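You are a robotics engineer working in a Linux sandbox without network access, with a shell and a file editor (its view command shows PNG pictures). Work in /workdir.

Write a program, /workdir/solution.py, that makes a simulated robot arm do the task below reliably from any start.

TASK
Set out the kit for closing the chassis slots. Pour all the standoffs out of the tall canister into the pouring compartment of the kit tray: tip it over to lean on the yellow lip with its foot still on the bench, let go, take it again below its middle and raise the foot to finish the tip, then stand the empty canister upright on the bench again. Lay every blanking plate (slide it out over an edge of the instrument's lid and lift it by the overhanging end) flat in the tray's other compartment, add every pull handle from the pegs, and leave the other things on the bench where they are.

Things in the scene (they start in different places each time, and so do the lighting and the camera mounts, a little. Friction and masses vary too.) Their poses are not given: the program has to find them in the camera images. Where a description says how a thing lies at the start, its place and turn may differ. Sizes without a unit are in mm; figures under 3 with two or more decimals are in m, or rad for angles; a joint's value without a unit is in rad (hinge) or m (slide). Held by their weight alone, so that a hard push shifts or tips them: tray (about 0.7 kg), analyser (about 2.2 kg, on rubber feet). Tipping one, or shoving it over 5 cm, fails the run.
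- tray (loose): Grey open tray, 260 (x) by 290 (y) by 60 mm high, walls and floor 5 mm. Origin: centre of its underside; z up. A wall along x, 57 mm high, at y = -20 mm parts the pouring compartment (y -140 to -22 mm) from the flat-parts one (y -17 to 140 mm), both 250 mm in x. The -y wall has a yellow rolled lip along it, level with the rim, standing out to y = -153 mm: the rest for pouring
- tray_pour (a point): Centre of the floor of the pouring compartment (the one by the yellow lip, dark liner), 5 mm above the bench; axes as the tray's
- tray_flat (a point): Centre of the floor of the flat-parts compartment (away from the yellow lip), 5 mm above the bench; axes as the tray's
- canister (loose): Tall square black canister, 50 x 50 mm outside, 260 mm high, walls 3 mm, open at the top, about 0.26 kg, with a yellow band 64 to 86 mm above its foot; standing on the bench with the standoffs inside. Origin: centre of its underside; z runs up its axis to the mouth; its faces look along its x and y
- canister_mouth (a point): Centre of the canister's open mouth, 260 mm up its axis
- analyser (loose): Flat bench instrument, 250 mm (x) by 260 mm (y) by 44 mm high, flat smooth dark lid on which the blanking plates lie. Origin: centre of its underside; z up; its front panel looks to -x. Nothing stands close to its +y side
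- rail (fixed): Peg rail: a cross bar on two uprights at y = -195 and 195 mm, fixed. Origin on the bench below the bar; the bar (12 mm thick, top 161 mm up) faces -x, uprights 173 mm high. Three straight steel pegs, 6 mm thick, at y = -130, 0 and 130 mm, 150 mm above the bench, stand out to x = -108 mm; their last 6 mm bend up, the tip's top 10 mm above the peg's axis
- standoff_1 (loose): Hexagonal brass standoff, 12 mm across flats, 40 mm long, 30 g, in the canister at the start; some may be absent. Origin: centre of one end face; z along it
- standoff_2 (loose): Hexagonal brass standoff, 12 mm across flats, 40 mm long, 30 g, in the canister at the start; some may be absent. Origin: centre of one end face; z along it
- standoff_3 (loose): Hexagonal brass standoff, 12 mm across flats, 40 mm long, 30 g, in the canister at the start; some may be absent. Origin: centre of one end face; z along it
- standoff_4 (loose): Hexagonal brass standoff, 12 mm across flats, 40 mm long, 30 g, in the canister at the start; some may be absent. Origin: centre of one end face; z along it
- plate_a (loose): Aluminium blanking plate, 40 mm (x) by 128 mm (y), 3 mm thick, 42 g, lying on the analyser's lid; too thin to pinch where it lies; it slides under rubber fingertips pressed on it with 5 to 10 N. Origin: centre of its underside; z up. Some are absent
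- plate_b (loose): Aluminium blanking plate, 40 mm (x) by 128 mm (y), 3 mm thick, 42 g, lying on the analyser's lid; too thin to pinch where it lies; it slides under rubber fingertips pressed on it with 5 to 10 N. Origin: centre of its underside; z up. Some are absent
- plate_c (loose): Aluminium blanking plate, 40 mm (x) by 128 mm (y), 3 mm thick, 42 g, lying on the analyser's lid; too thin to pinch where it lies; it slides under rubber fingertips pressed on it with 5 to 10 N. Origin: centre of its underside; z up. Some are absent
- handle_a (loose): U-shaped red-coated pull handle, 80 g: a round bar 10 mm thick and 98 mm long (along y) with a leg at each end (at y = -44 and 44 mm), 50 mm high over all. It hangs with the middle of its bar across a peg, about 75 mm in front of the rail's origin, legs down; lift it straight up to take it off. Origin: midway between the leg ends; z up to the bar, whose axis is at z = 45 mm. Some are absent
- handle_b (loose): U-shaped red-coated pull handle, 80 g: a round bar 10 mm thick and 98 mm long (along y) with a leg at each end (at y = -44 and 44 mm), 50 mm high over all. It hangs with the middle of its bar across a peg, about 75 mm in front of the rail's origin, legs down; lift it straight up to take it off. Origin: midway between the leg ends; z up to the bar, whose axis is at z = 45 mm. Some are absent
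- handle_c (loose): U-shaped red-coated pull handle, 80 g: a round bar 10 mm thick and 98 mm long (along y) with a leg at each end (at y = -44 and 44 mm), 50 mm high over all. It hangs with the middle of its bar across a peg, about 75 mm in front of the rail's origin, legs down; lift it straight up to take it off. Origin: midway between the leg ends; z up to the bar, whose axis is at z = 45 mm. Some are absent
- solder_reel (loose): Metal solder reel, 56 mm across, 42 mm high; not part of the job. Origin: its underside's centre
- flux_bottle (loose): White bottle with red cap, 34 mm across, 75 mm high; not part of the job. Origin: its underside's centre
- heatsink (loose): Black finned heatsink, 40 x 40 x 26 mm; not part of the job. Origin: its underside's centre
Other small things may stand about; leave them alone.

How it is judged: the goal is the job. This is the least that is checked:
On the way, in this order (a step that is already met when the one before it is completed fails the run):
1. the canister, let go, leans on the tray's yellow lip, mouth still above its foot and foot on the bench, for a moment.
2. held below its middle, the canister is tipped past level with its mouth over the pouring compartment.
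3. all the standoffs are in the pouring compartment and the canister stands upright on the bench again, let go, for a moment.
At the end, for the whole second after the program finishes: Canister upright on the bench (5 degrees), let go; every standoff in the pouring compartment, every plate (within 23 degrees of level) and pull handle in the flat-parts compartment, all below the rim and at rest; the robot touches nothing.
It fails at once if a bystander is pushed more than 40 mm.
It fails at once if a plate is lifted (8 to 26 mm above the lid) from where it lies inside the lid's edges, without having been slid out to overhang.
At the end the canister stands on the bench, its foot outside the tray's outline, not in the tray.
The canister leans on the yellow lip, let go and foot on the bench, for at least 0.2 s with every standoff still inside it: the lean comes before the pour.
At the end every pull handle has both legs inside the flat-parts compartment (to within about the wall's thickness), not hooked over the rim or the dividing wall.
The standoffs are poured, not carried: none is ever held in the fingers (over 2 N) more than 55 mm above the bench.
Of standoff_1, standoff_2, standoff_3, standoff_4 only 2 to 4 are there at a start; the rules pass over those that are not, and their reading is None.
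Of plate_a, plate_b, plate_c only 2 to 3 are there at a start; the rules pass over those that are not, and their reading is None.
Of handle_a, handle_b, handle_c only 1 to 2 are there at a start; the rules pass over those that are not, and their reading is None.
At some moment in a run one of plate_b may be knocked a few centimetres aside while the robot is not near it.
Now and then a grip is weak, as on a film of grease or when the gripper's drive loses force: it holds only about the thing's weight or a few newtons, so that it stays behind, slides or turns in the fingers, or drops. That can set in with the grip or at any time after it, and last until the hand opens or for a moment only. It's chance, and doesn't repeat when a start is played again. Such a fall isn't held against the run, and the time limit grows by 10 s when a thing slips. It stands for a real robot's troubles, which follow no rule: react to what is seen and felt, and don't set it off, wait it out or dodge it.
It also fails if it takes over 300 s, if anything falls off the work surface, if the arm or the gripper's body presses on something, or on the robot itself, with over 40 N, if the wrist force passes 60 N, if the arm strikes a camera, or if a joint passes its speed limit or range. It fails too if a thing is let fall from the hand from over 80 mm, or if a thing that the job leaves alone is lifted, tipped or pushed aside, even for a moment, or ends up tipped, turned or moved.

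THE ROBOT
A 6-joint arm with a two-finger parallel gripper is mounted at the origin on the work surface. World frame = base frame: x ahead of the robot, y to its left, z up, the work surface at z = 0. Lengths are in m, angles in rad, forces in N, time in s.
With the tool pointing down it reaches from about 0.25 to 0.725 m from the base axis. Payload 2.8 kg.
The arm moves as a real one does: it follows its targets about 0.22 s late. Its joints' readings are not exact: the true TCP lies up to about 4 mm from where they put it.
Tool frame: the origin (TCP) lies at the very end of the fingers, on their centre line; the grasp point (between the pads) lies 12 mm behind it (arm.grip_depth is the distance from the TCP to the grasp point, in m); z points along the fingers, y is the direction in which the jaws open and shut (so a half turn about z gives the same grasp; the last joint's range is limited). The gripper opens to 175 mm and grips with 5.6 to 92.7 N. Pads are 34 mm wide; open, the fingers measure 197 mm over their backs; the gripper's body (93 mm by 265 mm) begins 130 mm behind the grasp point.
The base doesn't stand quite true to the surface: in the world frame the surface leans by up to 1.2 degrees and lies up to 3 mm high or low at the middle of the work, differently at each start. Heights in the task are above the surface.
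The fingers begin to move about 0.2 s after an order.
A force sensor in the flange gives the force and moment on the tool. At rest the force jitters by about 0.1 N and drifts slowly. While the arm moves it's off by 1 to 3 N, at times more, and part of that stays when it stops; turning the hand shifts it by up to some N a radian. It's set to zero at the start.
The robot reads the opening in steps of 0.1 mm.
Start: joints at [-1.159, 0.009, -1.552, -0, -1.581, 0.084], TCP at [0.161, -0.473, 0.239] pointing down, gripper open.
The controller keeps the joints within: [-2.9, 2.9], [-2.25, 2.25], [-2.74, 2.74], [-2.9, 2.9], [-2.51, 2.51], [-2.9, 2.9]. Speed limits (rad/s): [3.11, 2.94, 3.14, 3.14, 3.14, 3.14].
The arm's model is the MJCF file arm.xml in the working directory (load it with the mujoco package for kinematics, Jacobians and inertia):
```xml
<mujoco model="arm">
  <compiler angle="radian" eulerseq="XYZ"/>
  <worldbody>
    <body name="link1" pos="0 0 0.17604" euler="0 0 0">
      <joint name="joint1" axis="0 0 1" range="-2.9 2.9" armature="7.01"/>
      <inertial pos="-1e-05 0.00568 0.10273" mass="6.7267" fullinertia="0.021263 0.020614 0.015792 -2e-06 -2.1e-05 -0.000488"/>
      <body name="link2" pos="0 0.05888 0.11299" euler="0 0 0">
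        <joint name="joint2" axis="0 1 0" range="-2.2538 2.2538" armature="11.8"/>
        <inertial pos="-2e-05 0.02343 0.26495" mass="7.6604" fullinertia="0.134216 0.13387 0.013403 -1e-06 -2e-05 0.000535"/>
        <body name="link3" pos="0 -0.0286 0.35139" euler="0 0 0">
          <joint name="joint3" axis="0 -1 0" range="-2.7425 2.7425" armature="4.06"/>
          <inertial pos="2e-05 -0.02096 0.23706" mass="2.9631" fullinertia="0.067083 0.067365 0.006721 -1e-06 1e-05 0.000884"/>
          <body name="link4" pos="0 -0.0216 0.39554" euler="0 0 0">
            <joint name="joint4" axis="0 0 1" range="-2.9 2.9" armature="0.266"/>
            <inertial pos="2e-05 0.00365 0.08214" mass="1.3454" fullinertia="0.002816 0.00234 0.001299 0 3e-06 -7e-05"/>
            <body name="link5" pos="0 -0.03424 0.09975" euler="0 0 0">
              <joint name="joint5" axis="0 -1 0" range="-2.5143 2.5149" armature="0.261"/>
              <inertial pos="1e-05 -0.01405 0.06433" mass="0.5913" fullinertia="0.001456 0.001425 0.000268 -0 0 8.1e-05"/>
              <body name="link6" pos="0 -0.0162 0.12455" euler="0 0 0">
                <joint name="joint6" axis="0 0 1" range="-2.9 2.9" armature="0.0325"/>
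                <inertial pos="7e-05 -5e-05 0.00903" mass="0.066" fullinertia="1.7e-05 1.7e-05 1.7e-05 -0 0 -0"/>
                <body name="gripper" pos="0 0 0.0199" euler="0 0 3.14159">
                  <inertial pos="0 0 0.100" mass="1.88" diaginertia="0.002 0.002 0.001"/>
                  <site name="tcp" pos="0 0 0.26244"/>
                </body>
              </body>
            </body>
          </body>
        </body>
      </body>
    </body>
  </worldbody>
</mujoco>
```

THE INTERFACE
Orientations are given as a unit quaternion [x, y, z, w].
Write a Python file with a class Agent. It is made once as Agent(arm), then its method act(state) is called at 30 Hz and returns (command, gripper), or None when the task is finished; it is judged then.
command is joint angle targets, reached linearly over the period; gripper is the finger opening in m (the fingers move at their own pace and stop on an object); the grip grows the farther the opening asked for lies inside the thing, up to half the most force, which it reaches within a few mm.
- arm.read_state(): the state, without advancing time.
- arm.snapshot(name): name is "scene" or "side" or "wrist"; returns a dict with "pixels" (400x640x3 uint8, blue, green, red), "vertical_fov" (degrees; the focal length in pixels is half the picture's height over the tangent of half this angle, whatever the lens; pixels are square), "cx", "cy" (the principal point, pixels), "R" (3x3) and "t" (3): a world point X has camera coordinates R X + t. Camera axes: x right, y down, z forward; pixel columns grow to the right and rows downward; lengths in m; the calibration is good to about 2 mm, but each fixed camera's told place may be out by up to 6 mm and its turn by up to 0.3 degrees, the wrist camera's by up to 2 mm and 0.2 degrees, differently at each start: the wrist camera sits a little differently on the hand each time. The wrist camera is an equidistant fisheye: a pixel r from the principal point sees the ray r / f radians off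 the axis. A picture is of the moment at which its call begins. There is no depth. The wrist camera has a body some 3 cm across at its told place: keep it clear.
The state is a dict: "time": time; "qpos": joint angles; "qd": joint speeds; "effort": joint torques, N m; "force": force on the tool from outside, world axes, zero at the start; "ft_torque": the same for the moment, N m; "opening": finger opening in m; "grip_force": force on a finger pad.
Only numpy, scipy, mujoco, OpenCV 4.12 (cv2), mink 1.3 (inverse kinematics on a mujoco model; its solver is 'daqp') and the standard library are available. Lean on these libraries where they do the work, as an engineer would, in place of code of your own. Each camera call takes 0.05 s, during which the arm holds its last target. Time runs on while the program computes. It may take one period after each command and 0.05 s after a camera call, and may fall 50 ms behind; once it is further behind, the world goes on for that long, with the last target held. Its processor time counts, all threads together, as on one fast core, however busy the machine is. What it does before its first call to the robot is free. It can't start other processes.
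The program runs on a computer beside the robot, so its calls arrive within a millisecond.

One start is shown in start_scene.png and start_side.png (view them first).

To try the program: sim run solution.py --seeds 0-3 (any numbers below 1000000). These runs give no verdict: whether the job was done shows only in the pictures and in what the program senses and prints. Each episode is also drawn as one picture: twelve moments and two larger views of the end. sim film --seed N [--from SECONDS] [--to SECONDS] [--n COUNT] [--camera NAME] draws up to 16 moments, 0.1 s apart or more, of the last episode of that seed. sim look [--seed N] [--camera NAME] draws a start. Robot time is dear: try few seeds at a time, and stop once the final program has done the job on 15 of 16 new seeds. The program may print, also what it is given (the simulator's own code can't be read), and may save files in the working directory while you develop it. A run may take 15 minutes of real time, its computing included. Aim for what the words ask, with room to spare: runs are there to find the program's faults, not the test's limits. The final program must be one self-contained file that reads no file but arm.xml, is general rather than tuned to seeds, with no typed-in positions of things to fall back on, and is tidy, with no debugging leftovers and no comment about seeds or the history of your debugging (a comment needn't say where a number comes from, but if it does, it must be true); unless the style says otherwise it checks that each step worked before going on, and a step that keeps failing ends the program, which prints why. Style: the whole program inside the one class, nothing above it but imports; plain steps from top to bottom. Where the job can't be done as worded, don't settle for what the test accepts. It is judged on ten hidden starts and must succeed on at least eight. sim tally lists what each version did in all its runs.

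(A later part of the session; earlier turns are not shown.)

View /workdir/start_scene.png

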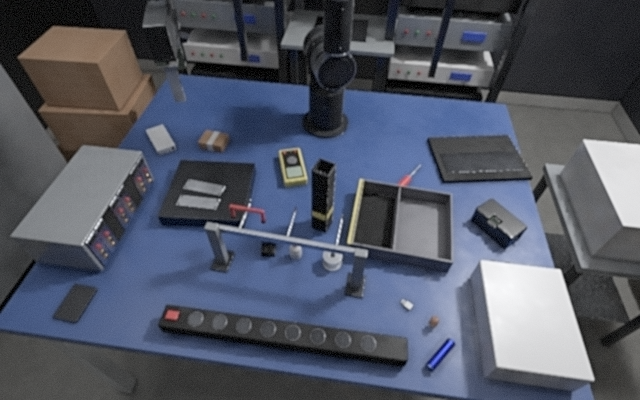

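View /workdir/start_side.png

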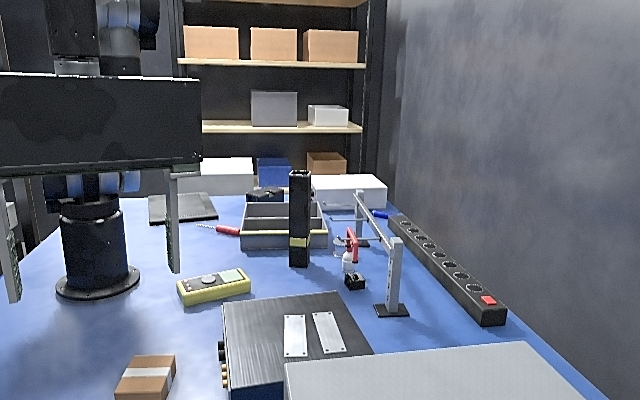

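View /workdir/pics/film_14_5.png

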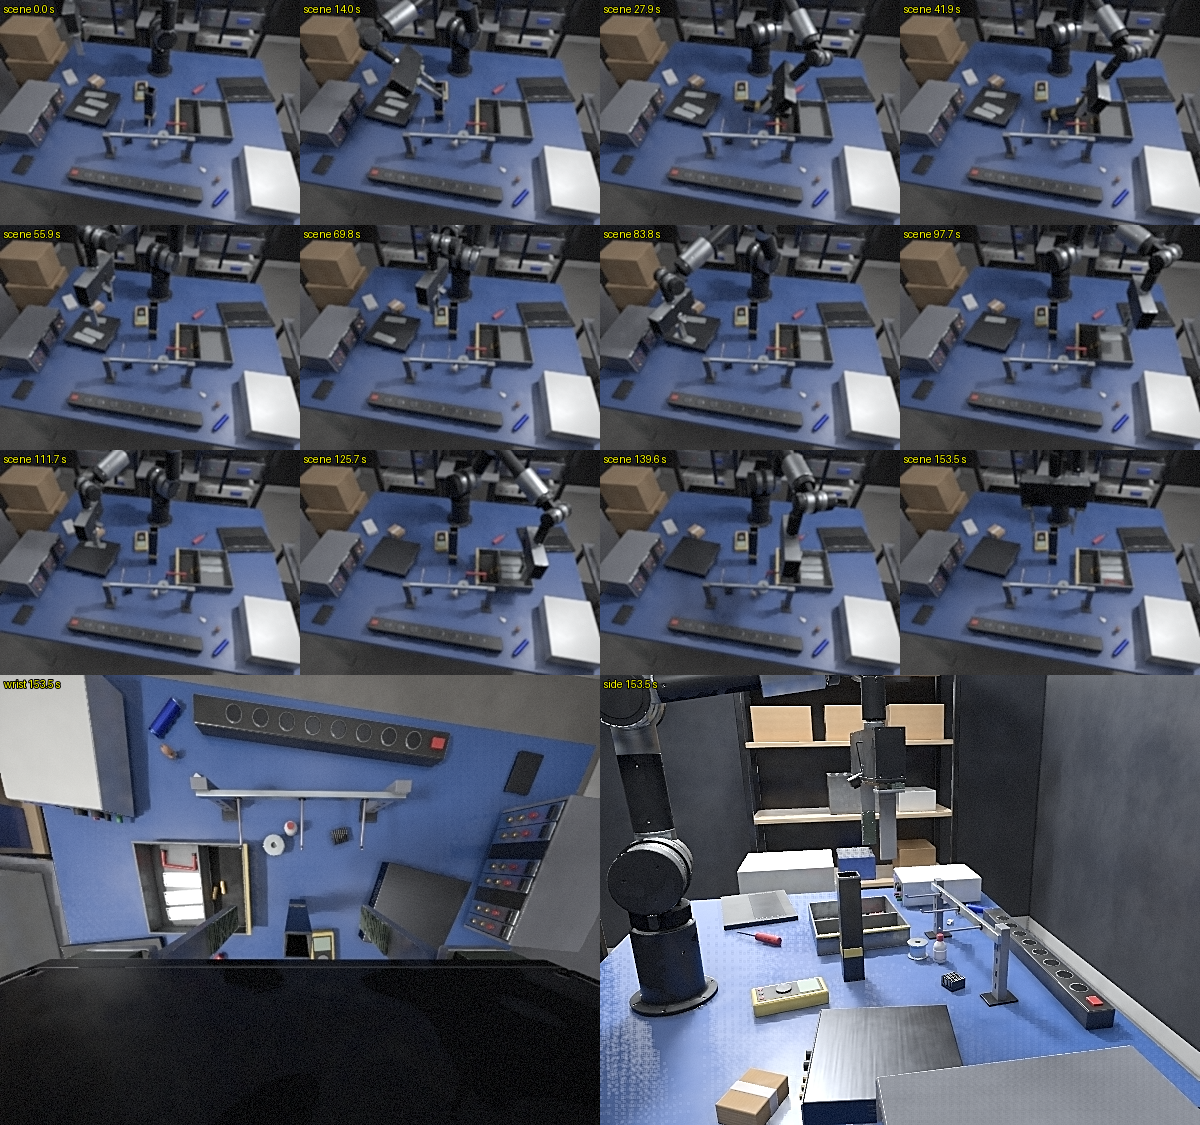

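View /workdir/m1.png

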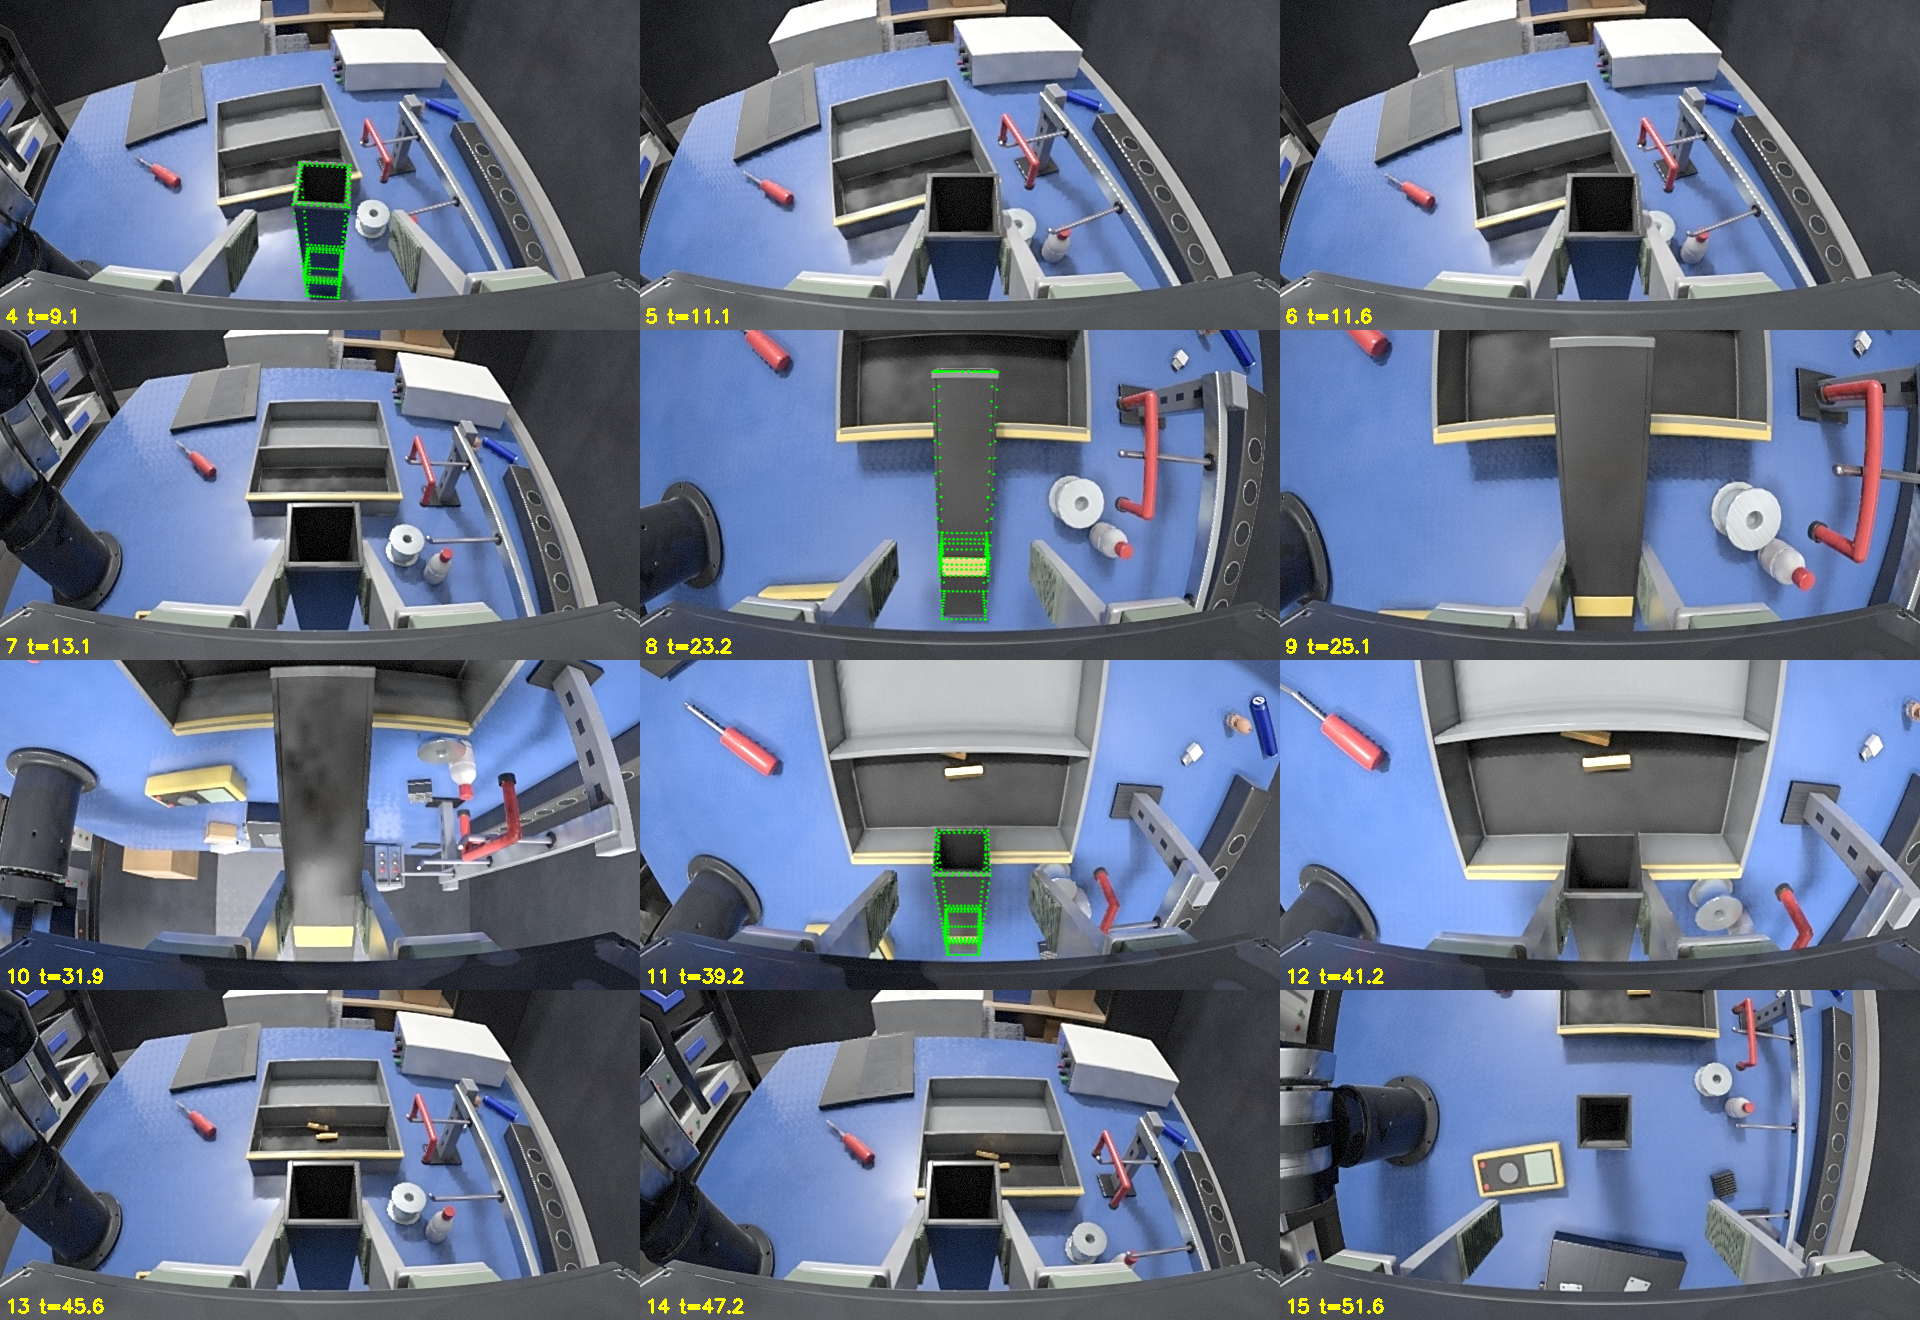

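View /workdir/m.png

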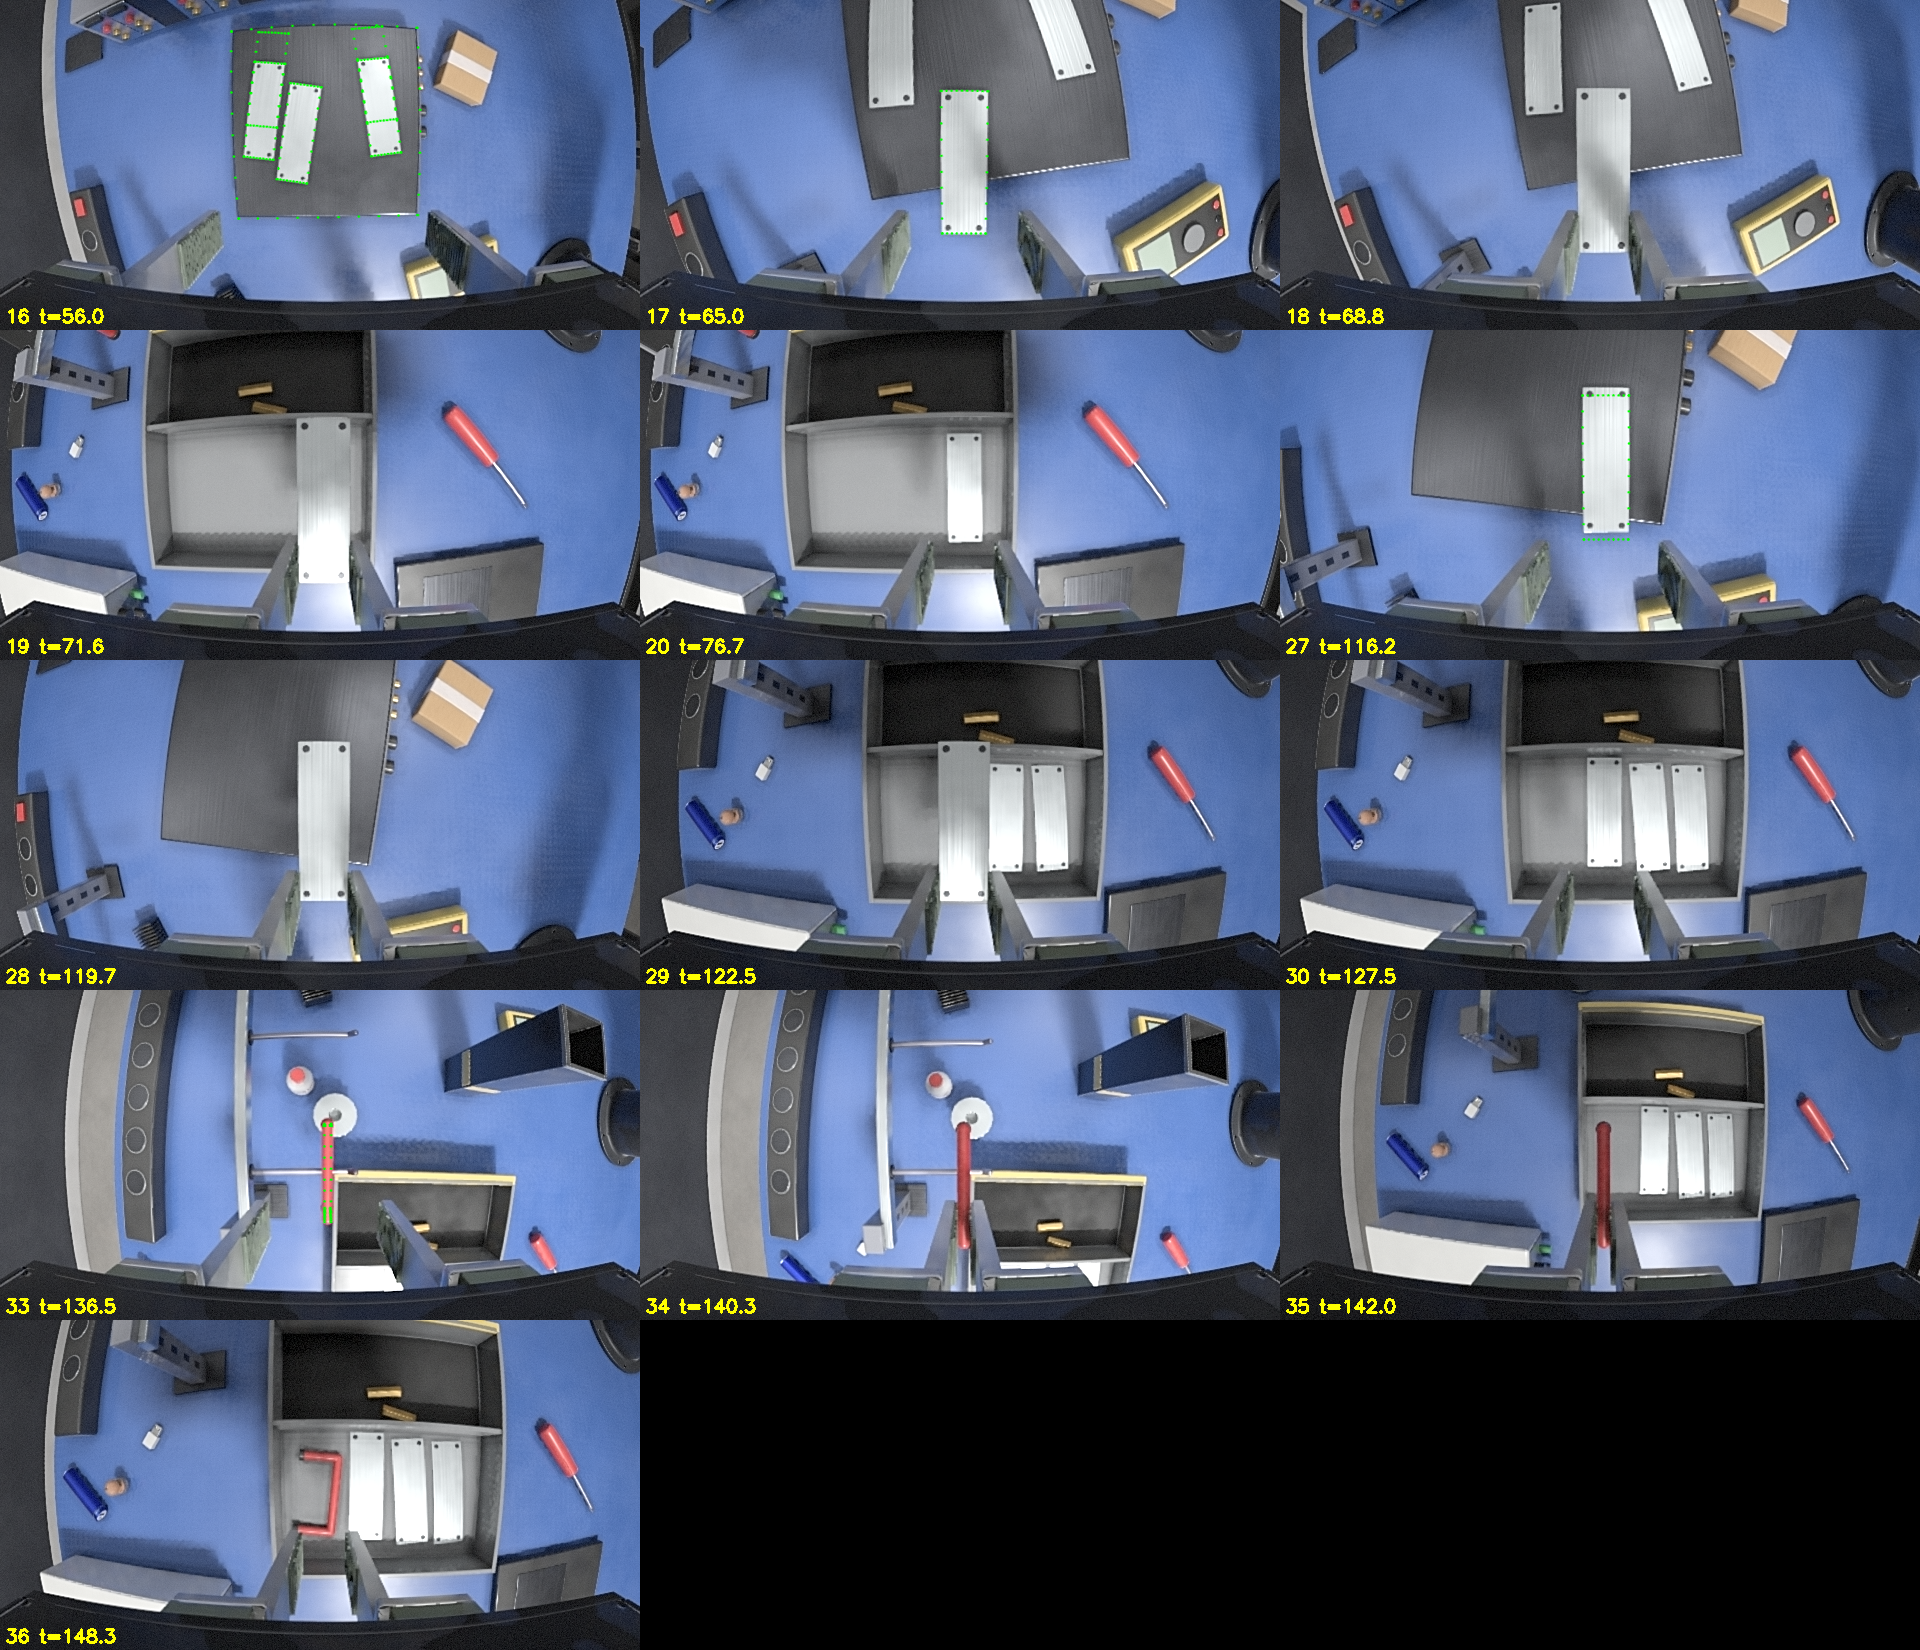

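```bash
cd /workdir; cat > dev/plot.py <<'E'
import sys,pickle,cv2,numpy as np
L=pickle.load(open(f'/workdir/dev/runs/s{sys.argv[1]}.pkl','rb'))['log']
cols=[]
for w in sys.argv[2:]:
    a,b=map(float,w.split(':')); S=L[(L[:,0]>=a)&(L[:,0]<=b)]; W=1900//len(sys.argv[2:]); rows=[]
    for name,Y in (('F xyz(rgb)',S[:,11:14]),('M',S[:,14:17]),('z cmd/meas mm',S[:,[3,8]]*1e3),('y cmd/meas',S[:,[2,7]]*1e3),('open,grip',S[:,17:19]*[1e3,1])):
        im=np.full((210,W,3),255,np.uint8); lo,hi=Y.min()-1e-3,Y.max()+1e-3
        for u in np.linspace(0,1,5):
            y=int(195-u*180); cv2.line(im,(0,y),(W,y),(220,)*3); cv2.putText(im,'%.2f'%(lo+u*(hi-lo)),(0,y),0,.4,(0,0,0))
        for t in np.arange(np.ceil(a),b,max(1,int((b-a)/12))):
            x=int(45+(t-a)/(b-a)*(W-50)); cv2.line(im,(x,0),(x,210),(220,)*3); cv2.putText(im,'%d'%t,(x,208),0,.4,(0,0,0))
        for j in range(Y.shape[1]):
            cv2.polylines(im,[np.int32(np.c_[45+(S[:,0]-a)/(b-a)*(W-50),195-(Y[:,j]-lo)/(hi-lo)*180])],False,[(0,0,255),(0,160,0),(255,0,0)][j],1,cv2.LINE_AA)
        cv2.putText(im,name,(60,12),0,.45,(0,0,0)); rows.append(im)
    cols.append(np.vstack(rows))
cv2.imwrite('/workdir/p.png',np.hstack(cols))
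E
python dev/plot.py 5 58.6:64.2 83:89.6 108.6:115.3; cp p.png p1.png; python dev/plot.py 5 9:22 24:38 40:50
```

View /workdir/p1.png

View /workdir/p.png

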